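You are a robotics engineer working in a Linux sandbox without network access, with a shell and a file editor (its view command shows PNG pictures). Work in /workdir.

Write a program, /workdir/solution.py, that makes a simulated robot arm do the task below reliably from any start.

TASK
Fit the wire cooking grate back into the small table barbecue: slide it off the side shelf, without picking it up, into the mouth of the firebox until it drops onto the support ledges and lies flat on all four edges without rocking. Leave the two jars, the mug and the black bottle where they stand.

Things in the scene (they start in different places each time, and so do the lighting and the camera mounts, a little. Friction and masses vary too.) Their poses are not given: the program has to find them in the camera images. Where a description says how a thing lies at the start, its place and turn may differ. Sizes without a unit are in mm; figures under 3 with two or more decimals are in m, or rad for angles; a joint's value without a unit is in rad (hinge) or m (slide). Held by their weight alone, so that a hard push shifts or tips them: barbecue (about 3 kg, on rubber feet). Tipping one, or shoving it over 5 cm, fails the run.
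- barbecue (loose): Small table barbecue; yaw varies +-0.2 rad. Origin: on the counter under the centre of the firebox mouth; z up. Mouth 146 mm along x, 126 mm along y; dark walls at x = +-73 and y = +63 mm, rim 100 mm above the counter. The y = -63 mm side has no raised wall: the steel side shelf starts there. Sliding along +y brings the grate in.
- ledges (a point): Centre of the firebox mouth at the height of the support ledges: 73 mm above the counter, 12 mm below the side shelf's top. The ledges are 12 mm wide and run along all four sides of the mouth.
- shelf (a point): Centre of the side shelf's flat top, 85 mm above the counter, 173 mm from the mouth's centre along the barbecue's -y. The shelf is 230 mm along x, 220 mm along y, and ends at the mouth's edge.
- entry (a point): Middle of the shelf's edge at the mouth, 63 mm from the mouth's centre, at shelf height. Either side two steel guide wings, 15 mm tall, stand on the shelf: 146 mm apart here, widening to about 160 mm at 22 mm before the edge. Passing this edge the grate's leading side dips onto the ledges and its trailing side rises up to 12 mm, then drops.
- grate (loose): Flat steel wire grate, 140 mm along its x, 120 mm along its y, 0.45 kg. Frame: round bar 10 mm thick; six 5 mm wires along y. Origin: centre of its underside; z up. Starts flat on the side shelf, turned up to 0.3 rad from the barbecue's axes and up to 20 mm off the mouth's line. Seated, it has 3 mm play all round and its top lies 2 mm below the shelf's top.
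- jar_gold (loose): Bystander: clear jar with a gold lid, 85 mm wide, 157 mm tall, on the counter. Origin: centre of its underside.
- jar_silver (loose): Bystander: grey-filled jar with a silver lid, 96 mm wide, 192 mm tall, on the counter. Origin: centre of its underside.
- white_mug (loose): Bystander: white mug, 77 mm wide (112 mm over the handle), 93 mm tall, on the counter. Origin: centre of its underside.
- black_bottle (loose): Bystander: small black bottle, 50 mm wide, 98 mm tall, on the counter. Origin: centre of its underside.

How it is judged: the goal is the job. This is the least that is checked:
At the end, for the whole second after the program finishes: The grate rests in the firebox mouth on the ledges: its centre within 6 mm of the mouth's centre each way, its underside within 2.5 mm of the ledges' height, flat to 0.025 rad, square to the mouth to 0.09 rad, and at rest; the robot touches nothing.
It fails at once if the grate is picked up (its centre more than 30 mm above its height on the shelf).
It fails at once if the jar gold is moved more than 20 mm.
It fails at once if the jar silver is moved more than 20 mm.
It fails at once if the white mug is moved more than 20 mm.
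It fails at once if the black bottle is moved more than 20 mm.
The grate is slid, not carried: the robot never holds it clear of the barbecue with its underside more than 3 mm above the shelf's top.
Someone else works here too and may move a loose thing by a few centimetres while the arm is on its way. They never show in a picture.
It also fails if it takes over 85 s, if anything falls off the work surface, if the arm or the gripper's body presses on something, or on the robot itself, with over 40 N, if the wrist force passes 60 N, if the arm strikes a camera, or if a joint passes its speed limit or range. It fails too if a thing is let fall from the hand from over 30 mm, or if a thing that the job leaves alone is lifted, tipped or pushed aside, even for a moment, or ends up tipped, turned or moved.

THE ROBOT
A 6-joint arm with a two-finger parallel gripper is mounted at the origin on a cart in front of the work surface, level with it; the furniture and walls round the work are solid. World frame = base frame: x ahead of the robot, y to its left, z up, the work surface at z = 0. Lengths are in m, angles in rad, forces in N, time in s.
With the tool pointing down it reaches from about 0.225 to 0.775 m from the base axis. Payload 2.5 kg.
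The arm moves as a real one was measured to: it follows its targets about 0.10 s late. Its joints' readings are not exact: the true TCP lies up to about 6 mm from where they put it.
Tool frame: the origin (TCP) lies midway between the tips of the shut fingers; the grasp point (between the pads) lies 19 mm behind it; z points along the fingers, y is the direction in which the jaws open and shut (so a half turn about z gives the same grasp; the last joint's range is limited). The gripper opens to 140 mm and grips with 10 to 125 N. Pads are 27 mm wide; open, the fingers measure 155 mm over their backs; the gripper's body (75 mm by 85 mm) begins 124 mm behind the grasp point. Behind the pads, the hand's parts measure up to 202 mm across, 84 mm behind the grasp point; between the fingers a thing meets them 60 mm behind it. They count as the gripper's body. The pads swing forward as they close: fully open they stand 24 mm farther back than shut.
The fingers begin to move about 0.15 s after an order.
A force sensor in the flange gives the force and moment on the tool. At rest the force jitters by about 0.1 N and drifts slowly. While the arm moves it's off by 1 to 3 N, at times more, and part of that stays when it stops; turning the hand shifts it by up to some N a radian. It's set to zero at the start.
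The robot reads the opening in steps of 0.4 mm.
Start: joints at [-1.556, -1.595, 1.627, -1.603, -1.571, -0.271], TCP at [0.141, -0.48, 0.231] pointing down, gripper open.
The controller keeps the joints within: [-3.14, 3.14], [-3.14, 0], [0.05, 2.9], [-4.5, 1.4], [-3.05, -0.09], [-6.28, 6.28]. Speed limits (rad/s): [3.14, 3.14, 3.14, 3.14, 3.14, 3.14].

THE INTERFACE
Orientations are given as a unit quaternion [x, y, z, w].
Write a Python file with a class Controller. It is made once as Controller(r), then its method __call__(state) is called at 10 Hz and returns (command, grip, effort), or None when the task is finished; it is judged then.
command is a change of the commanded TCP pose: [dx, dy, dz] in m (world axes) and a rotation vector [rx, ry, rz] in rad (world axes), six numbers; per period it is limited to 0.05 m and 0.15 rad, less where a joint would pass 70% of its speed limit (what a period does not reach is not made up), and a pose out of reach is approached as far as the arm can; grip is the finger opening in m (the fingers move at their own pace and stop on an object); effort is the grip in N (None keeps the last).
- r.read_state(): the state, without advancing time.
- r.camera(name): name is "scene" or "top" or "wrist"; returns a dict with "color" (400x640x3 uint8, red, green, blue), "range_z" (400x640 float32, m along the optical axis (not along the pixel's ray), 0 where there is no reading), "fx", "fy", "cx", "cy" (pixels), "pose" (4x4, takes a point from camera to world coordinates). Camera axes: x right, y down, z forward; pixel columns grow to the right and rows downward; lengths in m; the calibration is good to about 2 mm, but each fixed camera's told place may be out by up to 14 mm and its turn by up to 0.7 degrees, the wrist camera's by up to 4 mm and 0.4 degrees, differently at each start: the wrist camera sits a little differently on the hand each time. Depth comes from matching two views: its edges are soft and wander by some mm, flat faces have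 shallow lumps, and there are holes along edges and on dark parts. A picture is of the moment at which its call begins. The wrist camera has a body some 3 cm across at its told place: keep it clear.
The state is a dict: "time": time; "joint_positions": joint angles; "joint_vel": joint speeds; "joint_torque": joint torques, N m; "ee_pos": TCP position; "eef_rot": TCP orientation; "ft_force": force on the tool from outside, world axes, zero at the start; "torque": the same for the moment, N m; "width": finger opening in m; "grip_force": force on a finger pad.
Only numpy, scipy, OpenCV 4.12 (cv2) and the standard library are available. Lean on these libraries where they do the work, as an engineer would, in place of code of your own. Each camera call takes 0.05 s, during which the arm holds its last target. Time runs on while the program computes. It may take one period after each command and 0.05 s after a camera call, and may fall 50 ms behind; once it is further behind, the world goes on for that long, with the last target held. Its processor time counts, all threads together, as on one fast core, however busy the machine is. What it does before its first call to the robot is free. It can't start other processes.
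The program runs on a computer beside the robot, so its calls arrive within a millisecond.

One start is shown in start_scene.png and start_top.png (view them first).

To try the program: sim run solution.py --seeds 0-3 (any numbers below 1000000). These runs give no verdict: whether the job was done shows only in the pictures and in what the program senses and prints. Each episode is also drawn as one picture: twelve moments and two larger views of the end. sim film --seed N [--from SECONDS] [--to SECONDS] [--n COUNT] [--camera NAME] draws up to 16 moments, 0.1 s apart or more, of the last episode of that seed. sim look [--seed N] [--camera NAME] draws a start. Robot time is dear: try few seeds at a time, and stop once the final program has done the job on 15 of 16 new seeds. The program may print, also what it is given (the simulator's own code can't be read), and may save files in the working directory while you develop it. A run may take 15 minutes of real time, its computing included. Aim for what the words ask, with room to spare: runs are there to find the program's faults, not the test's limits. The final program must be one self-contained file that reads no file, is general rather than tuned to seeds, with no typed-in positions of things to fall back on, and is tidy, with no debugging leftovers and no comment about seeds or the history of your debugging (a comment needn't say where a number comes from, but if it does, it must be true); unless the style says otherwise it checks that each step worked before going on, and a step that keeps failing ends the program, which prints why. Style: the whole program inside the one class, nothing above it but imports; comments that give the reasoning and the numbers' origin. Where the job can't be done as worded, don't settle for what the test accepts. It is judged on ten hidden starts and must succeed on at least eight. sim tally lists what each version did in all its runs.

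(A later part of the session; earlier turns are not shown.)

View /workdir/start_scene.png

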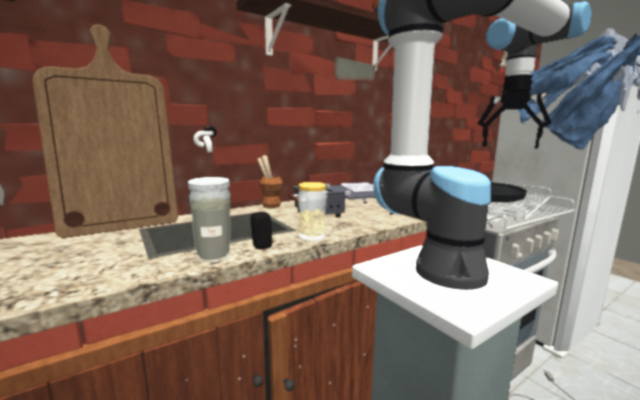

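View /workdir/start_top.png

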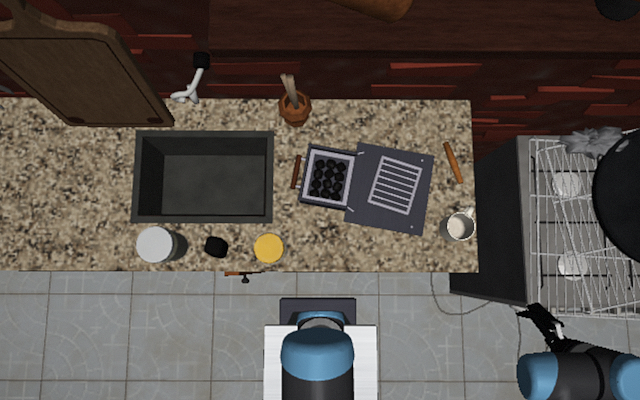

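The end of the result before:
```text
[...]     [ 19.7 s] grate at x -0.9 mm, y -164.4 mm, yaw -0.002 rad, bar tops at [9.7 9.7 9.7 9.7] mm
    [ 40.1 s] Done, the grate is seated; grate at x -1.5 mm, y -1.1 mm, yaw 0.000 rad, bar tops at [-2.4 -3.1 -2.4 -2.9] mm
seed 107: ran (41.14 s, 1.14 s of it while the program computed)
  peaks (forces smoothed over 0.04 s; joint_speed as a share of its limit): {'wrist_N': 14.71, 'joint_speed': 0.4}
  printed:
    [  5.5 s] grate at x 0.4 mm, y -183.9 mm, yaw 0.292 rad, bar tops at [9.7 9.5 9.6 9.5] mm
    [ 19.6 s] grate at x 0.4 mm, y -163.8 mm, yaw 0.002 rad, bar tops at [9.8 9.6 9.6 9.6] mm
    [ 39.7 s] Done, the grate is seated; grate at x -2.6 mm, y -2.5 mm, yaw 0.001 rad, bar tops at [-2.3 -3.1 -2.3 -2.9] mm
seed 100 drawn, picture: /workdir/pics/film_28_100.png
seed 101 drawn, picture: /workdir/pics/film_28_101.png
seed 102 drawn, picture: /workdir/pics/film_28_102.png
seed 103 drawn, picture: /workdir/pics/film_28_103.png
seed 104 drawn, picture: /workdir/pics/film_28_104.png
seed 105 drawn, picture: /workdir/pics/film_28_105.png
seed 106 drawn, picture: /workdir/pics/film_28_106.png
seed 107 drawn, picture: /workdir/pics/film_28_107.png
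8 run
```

```bash
cd /workdir; sim run solution.py --seeds 108-115 | cut -c1-170; python3 - <<'E'
import cv2,glob,numpy as np
ims=[]
for s in range(100,116):
    im=cv2.imread(sorted(glob.glob(f'/workdir/pics/film_*_{s}.png'))[-1])[675:]
    t=np.hstack([im[:260,170:470],im[60:320,660:1130]]); t=cv2.resize(t,None,fx=.65,fy=.65,interpolation=cv2.INTER_AREA) if 0 else t
    cv2.putText(t,str(s),(5,20),0,.7,(0,255,255),2); ims.append(t)
for k in (0,1): cv2.imwrite(f'/workdir/dev/end{k}.png',np.vstack([np.hstack(ims[8*k+i:8*k+i+2]) for i in range(0,8,2)]))
E
```

View /workdir/dev/end0.png

View /workdir/dev/end1.png

```text
seed 108: ran (39.81 s, 1.11 s of it while the program computed)
  peaks (forces smoothed over 0.04 s; joint_speed as a share of its limit): {'wrist_N': 11.36, 'joint_speed': 0.39}
  printed:
    [  5.3 s] grate at x -9.8 mm, y -183.8 mm, yaw 0.236 rad, bar tops at [9.8 9.5 9.6 9.6] mm
    [ 18.5 s] grate at x 0.6 mm, y -163.9 mm, yaw -0.004 rad, bar tops at [9.7 9.6 9.8 9.7] mm
    [ 38.4 s] Done, the grate is seated; grate at x -1.5 mm, y -1.9 mm, yaw 0.001 rad, bar tops at [-2.3 -3.1 -2.2 -2.9] mm
seed 109: ran (40.95 s, 1.15 s of it while the program computed)
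  peaks (forces smoothed over 0.04 s; joint_speed as a share of its limit): {'wrist_N': 14.9, 'joint_speed': 0.4}
  printed:
    [  5.2 s] grate at x 16.7 mm, y -178.3 mm, yaw -0.255 rad, bar tops at [9.7 9.5 9.7 9.5] mm
    [ 19.4 s] grate at x 1.6 mm, y -160.9 mm, yaw -0.003 rad, bar tops at [9.7 9.5 9.7 9.7] mm
    [ 39.5 s] Done, the grate is seated; grate at x -1.2 mm, y -3.0 mm, yaw 0.001 rad, bar tops at [-2.3 -3.1 -2.3 -2.9] mm
seed 110: ran (40.9 s, 1.2 s of it while the program computed)
  peaks (forces smoothed over 0.04 s; joint_speed as a share of its limit): {'wrist_N': 10.84, 'joint_speed': 0.4}
  printed:
    [  5.3 s] grate at x -10.7 mm, y -179.8 mm, yaw 0.041 rad, bar tops at [9.6 9.5 9.7 9.6] mm
    [ 19.0 s] grate at x -0.3 mm, y -164.2 mm, yaw -0.003 rad, bar tops at [9.7 9.5 9.7 9.7] mm
    [ 39.5 s] Done, the grate is seated; grate at x -2.1 mm, y -1.6 mm, yaw -0.000 rad, bar tops at [-2.3 -3.1 -2.4 -2.9] mm
seed 111: ran (41.39 s, 1.19 s of it while the program computed)
  peaks (forces smoothed over 0.04 s; joint_speed as a share of its limit): {'wrist_N': 16.65, 'joint_speed': 0.4}
  printed:
    [  5.5 s] grate at x 11.4 mm, y -183.5 mm, yaw 0.281 rad, bar tops at [9.7 9.6 9.8 9.7] mm
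    [ 19.6 s] grate at x -0.0 mm, y -163.6 mm, yaw 0.002 rad, bar tops at [9.9 9.7 9.8 9.8] mm
    [ 39.9 s] Done, the grate is seated; grate at x -2.2 mm, y -1.9 mm, yaw -0.001 rad, bar tops at [-2.1 -3.  -2.2 -2.9] mm
seed 112: ran (40.01 s, 1.06 s of it while the program computed)
  peaks (forces smoothed over 0.04 s; joint_speed as a share of its limit): {'wrist_N': 19.88, 'joint_speed': 0.39}
  printed:
    [  5.2 s] grate at x -16.3 mm, y -179.7 mm, yaw -0.146 rad, bar tops at [9.5 9.6 9.5 9.6] mm
    [ 19.1 s] grate at x -0.7 mm, y -161.5 mm, yaw 0.004 rad, bar tops at [9.7 9.7 9.7 9.7] mm
    [ 38.6 s] Done, the grate is seated; grate at x -3.1 mm, y -1.3 mm, yaw 0.002 rad, bar tops at [-2.2 -2.9 -2.3 -2.9] mm
seed 113: ran (40.53 s, 1.13 s of it while the program computed)
  peaks (forces smoothed over 0.04 s; joint_speed as a share of its limit): {'wrist_N': 9.68, 'joint_speed': 0.4}
  printed:
    [  5.5 s] grate at x -1.3 mm, y -173.4 mm, yaw -0.198 rad, bar tops at [9.7 9.6 9.8 9.7] mm
    [ 19.0 s] grate at x -0.4 mm, y -163.4 mm, yaw -0.003 rad, bar tops at [9.7 9.6 9.7 9.7] mm
    [ 39.1 s] Done, the grate is seated; grate at x -2.2 mm, y -2.0 mm, yaw -0.000 rad, bar tops at [-2.4 -3.1 -2.3 -2.9] mm
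seed 114: ran (39.54 s, 1.14 s of it while the program computed)
  peaks (forces smoothed over 0.04 s; joint_speed as a share of its limit): {'wrist_N': 13.89, 'joint_speed': 0.4}
  printed:
    [  5.5 s] grate at x 5.0 mm, y -177.3 mm, yaw 0.007 rad, bar tops at [9.7 9.6 9.7 9.6] mm
    [ 18.1 s] grate at x -0.0 mm, y -164.6 mm, yaw -0.001 rad, bar tops at [9.7 9.5 9.7 9.7] mm
    [ 38.1 s] Done, the grate is seated; grate at x -2.3 mm, y -2.1 mm, yaw 0.003 rad, bar tops at [-2.3 -3.  -2.2 -2.9] mm
seed 115: ran (39.45 s, 1.05 s of it while the program computed)
  peaks (forces smoothed over 0.04 s; joint_speed as a share of its limit): {'wrist_N': 9.16, 'joint_speed': 0.4}
  printed:
    [  5.5 s] grate at x -19.5 mm, y -183.6 mm, yaw -0.056 rad, bar tops at [9.6 9.7 9.7 9.7] mm
    [ 18.7 s] grate at x -0.3 mm, y -164.5 mm, yaw -0.003 rad, bar tops at [9.7 9.7 9.7 9.7] mm
    [ 38.0 s] Done, the grate is seated; grate at x -1.6 mm, y -1.3 mm, yaw 0.000 rad, bar tops at [-2.3 -3.  -2.4 -3. ] mm
seed 108 drawn, picture: /workdir/pics/film_36_108.png
seed 109 drawn, picture: /workdir/pics/film_36_109.png
seed 110 drawn, picture: /workdir/pics/film_36_110.png
seed 111 drawn, picture: /workdir/pics/film_36_111.png
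seed 112 drawn, picture: /workdir/pics/film_36_112.png
seed 113 drawn, picture: /workdir/pics/film_36_113.png
seed 114 drawn, picture: /workdir/pics/film_36_114.png
seed 115 drawn, picture: /workdir/pics/film_36_115.png
8 run
```

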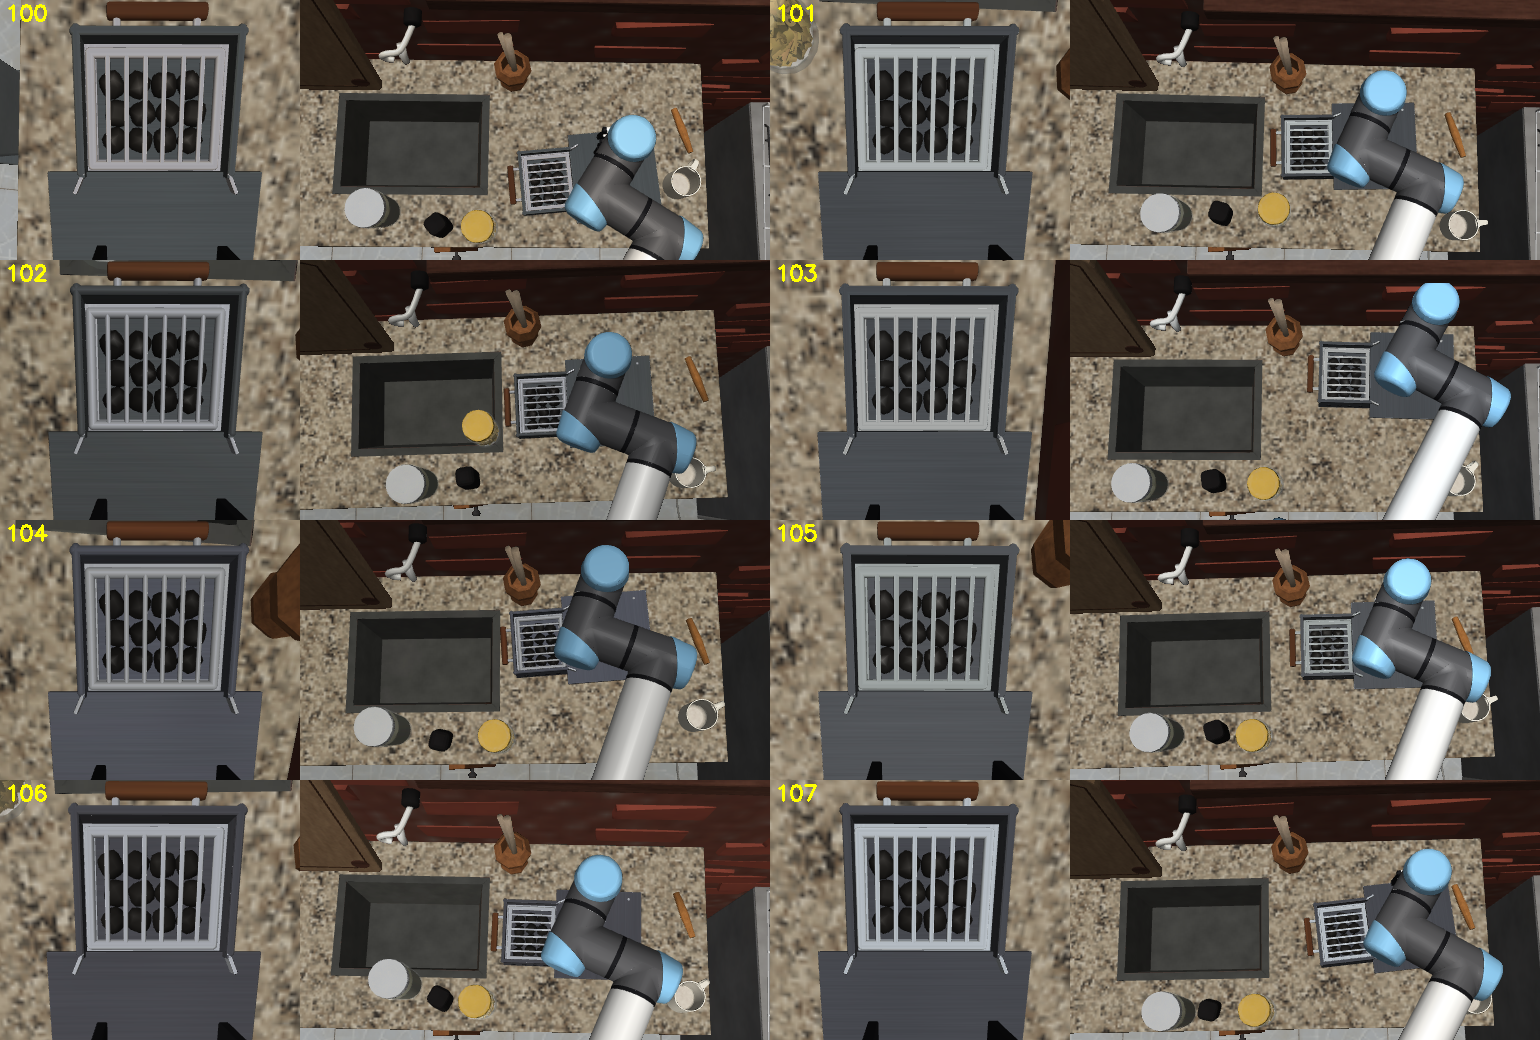

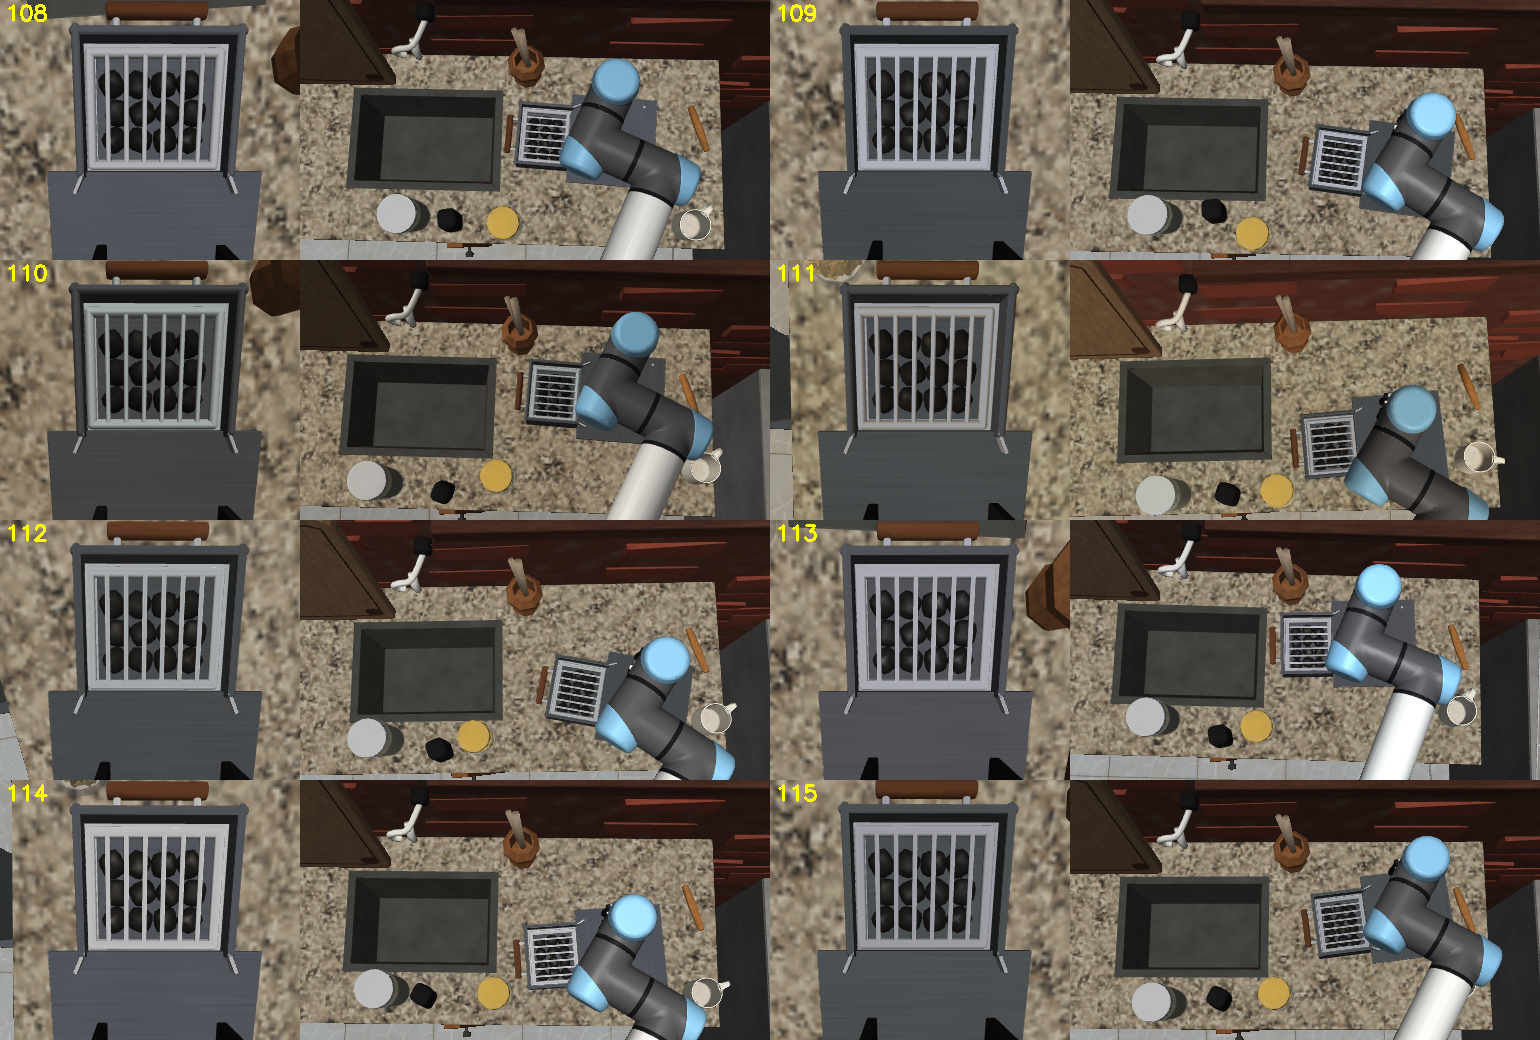

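```bash
cd /workdir; sim look --seed 102 --camera top; sim tally; sed -n 1,235p solution.py
```

```text
picture: /workdir/pics/look_1.png
version 1, dev/probe.py: 6 runs, on seeds 0-5; peak wrist force 0 N, highest fall 0 mm, largest shift of a thing to be left alone 1 mm
version 2, dev/probe2.py: 2 runs, on seeds 0-1; peak wrist force 16 N, highest fall 0 mm, largest shift of a thing to be left alone 1 mm
version 3, dev/logged.py: 2 runs, on seeds 0-1; peak wrist force 12 N, highest fall 1 mm, largest shift of a thing to be left alone 1 mm
version 4, dev/logged.py: 6 runs, on seeds 2-7; peak wrist force 19 N, highest fall 1 mm, largest shift of a thing to be left alone 0 mm
version 5, dev/f_jam.py: 2 runs, on seeds 2,4; peak wrist force 15 N, highest fall 1 mm, largest shift of a thing to be left alone 0 mm
version 6, dev/f_half.py: 1 runs, on seeds 5; peak wrist force 11 N, highest fall 1 mm, largest shift of a thing to be left alone 0 mm
version 7, dev/f_miss.py: 1 runs, on seeds 3; peak wrist force 9 N, highest fall 1 mm, largest shift of a thing to be left alone 0 mm
version 8, solution.py as it stands: 16 runs, on seeds 100-115; peak wrist force 20 N, highest fall 1 mm, largest shift of a thing to be left alone 3 mm
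import cv2
import numpy as np
from scipy.optimize import least_squares
from scipy.spatial.transform import Rotation


class Controller:
    """Slides the cooking grate off the side shelf into the firebox.

    1. The top camera finds the shelf roughly; all finer measuring is done with the wrist camera,
       which sees grate and barbecue in one picture, so that its mounting error cancels.
    2. The grate is squared and centred by pinching its front and back bars and sliding it, pressed
       lightly onto the shelf. (Pushing it sideways instead would take the hand to the back wall.)
    3. The hand lets go and pushes the back bar with both fingertips, which leaves the grate free
       to follow the guide wings, dip onto the ledges and drop.
    4. A last picture must show all four bars at their seated height; if not, 2 or 3 is repeated.

    Planar poses are (x, y, yaw). self.barbecue is the mouth's centre in the world; self.grate is
    in the barbecue's frame. Heights are counted from the shelf's top. Units: m, rad, N, s.
    """

    # Sizes from the task description.
    SHELF_HEIGHT = 0.085
    SHELF_Y = -0.173
    SHELF_HALF = np.array([0.115, 0.110])
    MOUTH_HALF = np.array([0.073, 0.063])
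    WING_Y = -0.085                        # the wings begin 22 mm before the mouth's edge
    LEDGE = -0.012
    GRATE_HALF = np.array([0.070, 0.060])
    BAR = 0.010
    WIRE = 0.005
    PAD_HALF = 0.0135
    PERIOD = 0.1

    # The hand's x axis, which the wrist camera sits on, as a turn from the barbecue's x axis.
    PINCH_YAW = np.pi                      # jaws along y, camera on the side away from the wall
    PUSH_YAW = np.pi / 2                   # jaws along x, camera ahead, over the grate
    OPEN = 0.140                           # 10 mm clear of the grate on each side
    PUSH_OPENING = 0.080                   # wide enough to steer, well inside the wings
    GRIP = 25.0                            # on 27 mm pads, ample torque to turn 0.45 kg on steel

    VIEW_HEIGHT = 0.115                    # 200 mm over the counter: clears the 192 mm jar
    HOVER_HEIGHT = 0.030                   # clears the rim (15 mm) and a tipped grate (22 mm)
    TIP_GAP = 0.002                        # clear of the shelf, yet below the bar's middle
    STALL_FORCE = 7.0                      # measured: sliding takes 3 N, 11 N shifts the barbecue
    MAX_STEPS = 6
    LAST_START = 62.0                      # a step takes up to about 20 s, and 85 s are allowed

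    def __init__(self, r):
        self.r = r
        self.state = None
        self.target = None                 # commanded TCP pose (x, y, z, yaw), pointing down
        self.opening = self.OPEN
        self.barbecue = None
        self.shelf_z = None
        self.grate = None
        self.bar_heights = None
        self.plan = self.job()

    def __call__(self, state):
        self.state = state
        command = next(self.plan, None)
        return None if command is None else (command, self.opening, self.GRIP)

    def say(self, text):
        print(f"[{self.state['time']:5.1f} s] {text}")

    # ---------------------------------------------------------------- the job

    def job(self):
        """Generator of one command per period."""
        hand_x = Rotation.from_quat(self.state["eef_rot"]).apply([1, 0, 0])
        self.target = np.append(self.state["ee_pos"], np.arctan2(hand_x[1], hand_x[0]))
        try:
            self.find_barbecue()
            yield from self.view_from((0, self.SHELF_Y, self.PINCH_YAW))
            steps = 0
            while not self.seated():
                if steps == self.MAX_STEPS or self.state["time"] > self.LAST_START:
                    raise RuntimeError(f"not seated after {steps} steps; {self.describe()}")
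                self.say(self.describe())
                if self.lined_up():
                    yield from self.push_in()
                else:
                    yield from self.line_up()
                steps += 1
            self.say(f"Done, the grate is seated; {self.describe()}")
        except RuntimeError as error:
            self.say(f"Giving up: {error}")
            if self.shelf_z is not None:
                yield from self.rise()

    def describe(self):
        x, y, yaw = self.grate
        return (f"grate at x {x * 1e3:.1f} mm, y {y * 1e3:.1f} mm, yaw {yaw:.3f} rad, "
                f"bar tops at {np.round(self.bar_heights * 1e3, 1)} mm")

    def seated(self):
        """Within the mouth's 3 mm play (plus 2 mm for measuring), with all four bars down."""
        down = np.abs(self.bar_heights - (self.LEDGE + self.BAR)) < 0.002
        return np.abs(self.grate[:2]).max() < 0.005 and abs(self.grate[2]) < 0.07 and down.all()

    def lined_up(self):
        """Whether a straight push will take the grate in."""
        x, y, yaw = self.grate
        if y + self.GRATE_HALF[1] > -self.MOUTH_HALF[1] + self.BAR:
            return True                    # its nose is between the walls, which now guide it
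        # The wings catch a corner up to 10 mm off; ask for 4. Farther back than 15 mm behind the
        # shelf's centre, the fingertips would have no shelf to feel behind the grate.
        return abs(x) + self.GRATE_HALF[1] * abs(yaw) < 0.004 and y > self.SHELF_Y - 0.015

    def line_up(self):
        """Pinch the grate and slide it on the shelf until it faces the mouth squarely."""
        self.opening = self.OPEN
        if not (yield from self.land(lambda: self.grate + (0, 0, self.PINCH_YAW))):
            return
        # The tips swing down as they close: start higher by as much.
        length = 2 * self.GRATE_HALF[1]
        yield from self.shift(self.tip_retreat(self.OPEN) - self.tip_retreat(length))
        unloaded = yield from self.mean_force()
        yield from self.set_opening(length - 0.004)
        if abs(self.state["width"] - length) < 0.003 and self.state["grip_force"] > 3:
            # 10 mm ahead of the shelf's centre: room for the fingers behind, wings still clear.
            goal = self.hand_pose((0, self.SHELF_Y + 0.010, self.PINCH_YAW), 0)
            yield from self.slide(goal, unloaded)
        else:
            self.say(f"the pinch missed (opening {self.state['width'] * 1e3:.1f} mm)")
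        yield from self.set_opening(self.OPEN)
        yield from self.rise()
        self.look()

    def push_in(self):
        """Push the back bar until the grate's centre is at the mouth's centre."""
        self.opening = self.PUSH_OPENING
        gap = 0.010                        # the wrist camera may be off by about 6 mm on the shelf
        behind = self.GRATE_HALF[1] + self.PAD_HALF + gap
        landed = yield from self.land(lambda: self.grate * (1, 1, 0) + (0, -behind, self.PUSH_YAW))
        if landed and self.lined_up():
            unloaded = yield from self.mean_force()
            # Take up the gap and stop 7 mm short of the wings. With the bar against the fingers, a
            # new picture gives the way still to go free of the camera's mounting error.
            gate = self.WING_Y - self.GRATE_HALF[1] - 0.007
            way = np.array([0, gap + max(gate - self.grate[1], 0.006)])
            free = yield from self.push(way, 0.02, unloaded)
            self.look()
            if free and self.lined_up():
                # The back bar rolls off the shelf in the last 8 mm: take the last 15 mm slowly.
                way = -self.grate[:2]
                slow = 0.015 / max(way[1], 0.015)
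                if (yield from self.push(way * (1 - slow), 0.025, unloaded)):
                    yield from self.push(way * slow, 0.01, unloaded)
            # Back off, so that the rising pads cannot take the bar up with them.
            yield from self.move(self.target + self.along_shelf((0, -0.006)), speed=0.03)
        yield from self.rise()
        # From here the camera sees the whole mouth, and the shelf as the reference for heights.
        yield from self.view_from((0, self.SHELF_Y + 0.055, self.PUSH_YAW))

    def view_from(self, pose):
        yield from self.move(self.hand_pose(pose, self.VIEW_HEIGHT))
        self.look()

    def land(self, spot):
        """Bring the fingertips to TIP_GAP above the shelf at spot(); returns whether it worked.

        Things may be moved while the arm is on its way, so the spot is confirmed by a picture from
        just above it, and by another once the fingers are down.
        """
        def still_there(tolerance):
            self.look()
            error = self.hand_pose(spot(), 0) - self.target
            return np.hypot(*error[:2]) + self.GRATE_HALF[1] * abs(error[3]) < tolerance

        for _ in range(4):
            yield from self.move(self.hand_pose(spot(), self.HOVER_HEIGHT))
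            if still_there(0.0025):
                break
        else:
            raise RuntimeError("the grate's measured place does not settle")

        # The camera gives the height only to about 5 mm, so the shelf is found by touch, slowly
        # because the contact is stiff (measured: 10 N per mm), and starting above the grate's top.
        expected = self.shelf_z - self.tip_retreat(self.opening)
        yield from self.shift(expected + self.BAR + 0.007 - self.target[2])
        unloaded = yield from self.mean_force()
        while self.state["ft_force"][2] - unloaded[2] < 2.5 and self.target[2] > expected - 0.009:
            yield self.step(np.array([0, 0, -0.0006, 0]))
        pressed = (yield from self.mean_force())[2] - unloaded[2]
        touched = self.state["ee_pos"][2]
        yield from self.shift(touched + self.TIP_GAP - self.target[2])
        if pressed < 1.5 or touched > expected + 0.009:
            self.say("the shelf was not felt where it was seen")
        elif not still_there(0.005):
            self.say("the grate has moved under the hand")
        else:
            return True
        yield from self.rise()
        self.look()
        return False

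    def slide(self, goal, unloaded):
        """Slide the pinched grate to the goal, keeping 3 N on it so that it never leaves the shelf."""
        start_z = self.target[2]
        way = (goal - self.target) * (1, 1, 0, 1)
        # Four periods on the spot first let the force settle.
        for share in np.append(np.zeros(4), self.profile(way, speed=0.02, turn=0.2)):
            force = self.state["ft_force"] - unloaded
            if np.hypot(*force[:2]) > self.STALL_FORCE:
                self.say("the grate caught while being lined up")
                return
            # At 10 N per mm this removes a third of the force error per period; 1 mm at most in all.
            z = np.clip(self.target[2] + (force[2] - 3.0) / 30e3, start_z - 0.001, start_z + 0.001)
            yield self.step(way * share + (0, 0, z - self.target[2], 0))
        yield from self.wait(2)

    def push(self, way, speed, unloaded):
        """Advance by way (x, y in the barbecue's axes); returns False if something resists."""
        periods = int(np.ceil(np.linalg.norm(way) / (speed * self.PERIOD)))
        change = self.along_shelf(way) / max(periods, 1)
        for _ in range(periods):
            force = np.linalg.norm(self.state["ft_force"] - unloaded)
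            if force > self.STALL_FORCE:
                self.say(f"the push met {force:.0f} N")
                yield self.step(-2 * change)             # take back what the arm's lag has in store
                yield from self.wait(2)
                return False
            yield self.step(change)
        yield from self.wait(2)
        return True

    # ----------------------------------------------------------------- motion

    @staticmethod
    def tip_retreat(opening):
        """How far the fingertips stand behind the TCP.
```

```bash
cd /workdir; for s in $(seq 100 115); do sim film --seed $s --from 0 --to 39 --n 2 --camera top; done; python3 -c "
import cv2,glob
for f in sorted(glob.glob('pics/part*'))[:3]: print(f,cv2.imread(f).shape)"
```

View /workdir/pics/look_1.png

```text
picture: /workdir/pics/part_1_100.png
picture: /workdir/pics/part_2_101.png
picture: /workdir/pics/part_3_102.png
picture: /workdir/pics/part_4_103.png
picture: /workdir/pics/part_5_104.png
picture: /workdir/pics/part_6_105.png
picture: /workdir/pics/part_7_106.png
picture: /workdir/pics/part_8_107.png
picture: /workdir/pics/part_9_108.png
picture: /workdir/pics/part_10_109.png
picture: /workdir/pics/part_11_110.png
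picture: /workdir/pics/part_12_111.png
picture: /workdir/pics/part_13_112.png
picture: /workdir/pics/part_14_113.png
picture: /workdir/pics/part_15_114.png
picture: /workdir/pics/part_16_115.png
pics/part_0_2.png (900, 1200, 3)
pics/part_10_109.png (450, 1200, 3)
pics/part_11_110.png (450, 1200, 3)
```

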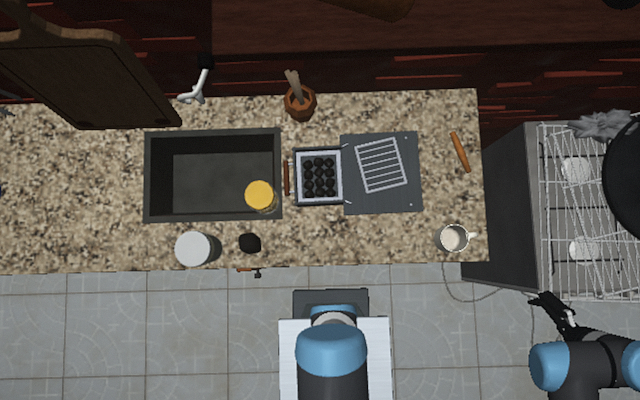

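```bash
cd /workdir; python3 - <<'E'
import cv2,glob,numpy as np
ims=[]
for s in range(100,116):
    im=cv2.imread(glob.glob(f'pics/part_*_{s}.png')[0]); a,b=im[:,:600],im[:,600:]
    d=np.clip(128+2*(b.astype(int)-a),0,255).astype(np.uint8)[100:330,70:550]
    cv2.putText(d,str(s),(5,20),0,.7,(0,255,255),2); ims.append(d)
cv2.imwrite('dev/diff.png',np.vstack([np.hstack(ims[i:i+4]) for i in range(0,16,4)]))
E
```

View /workdir/dev/diff.png

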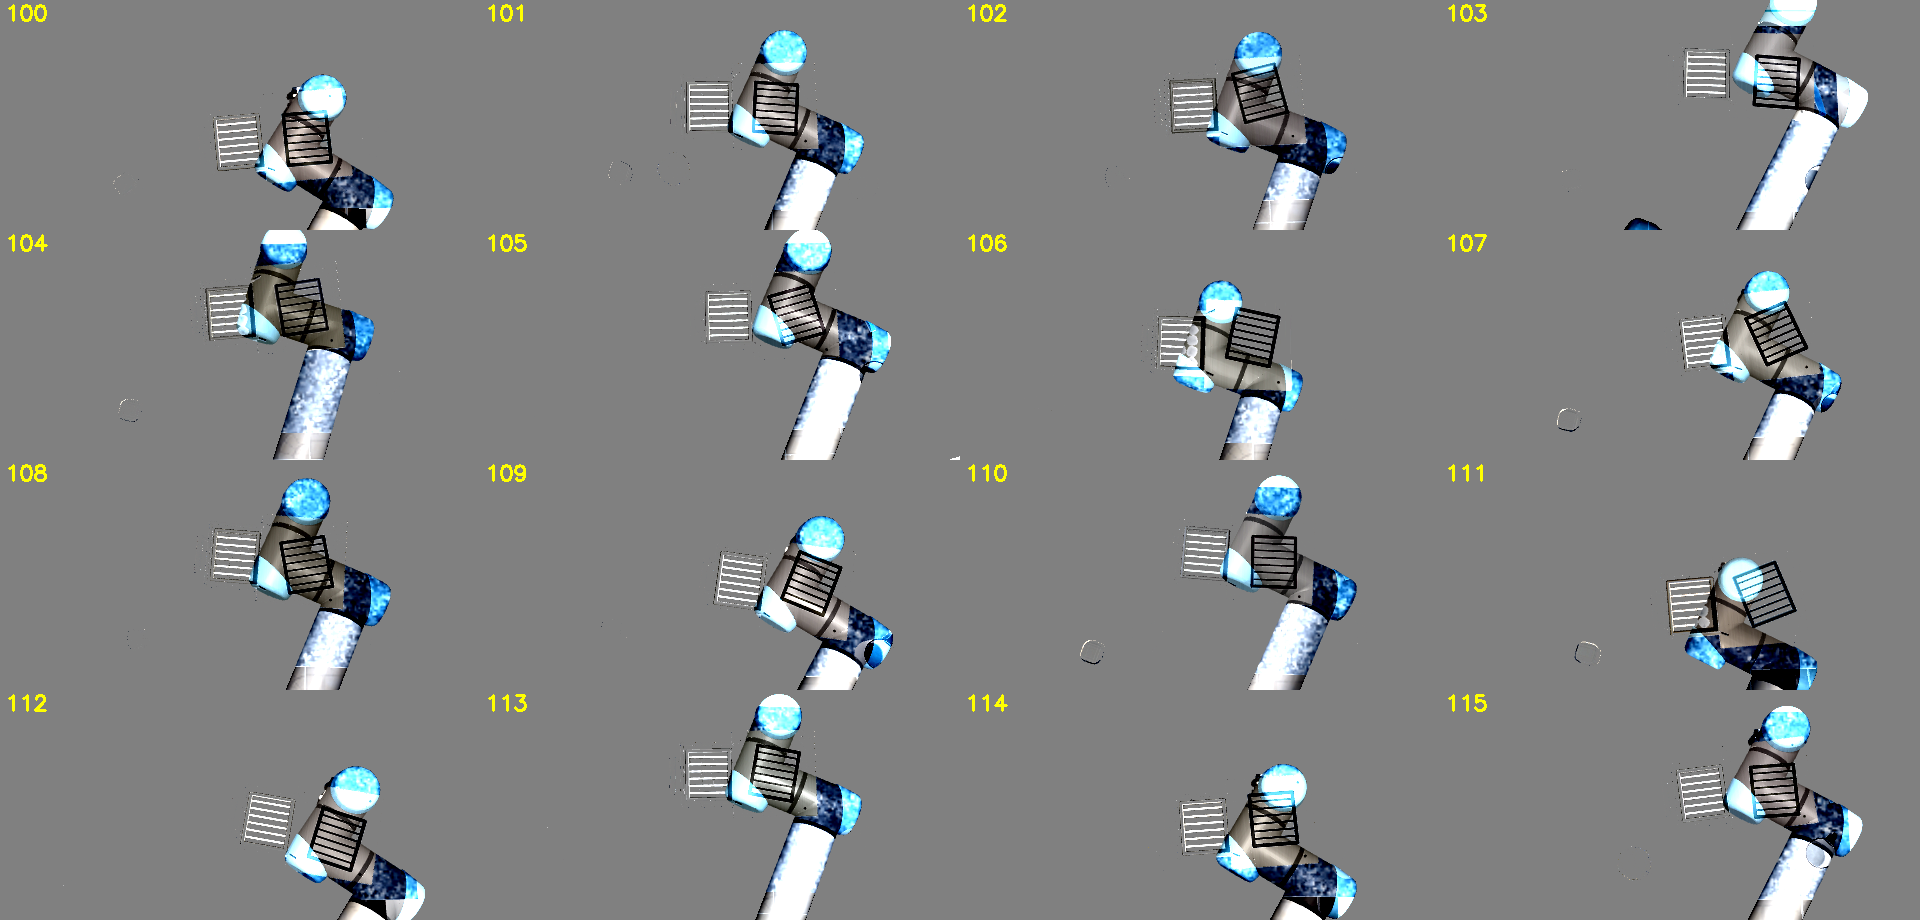

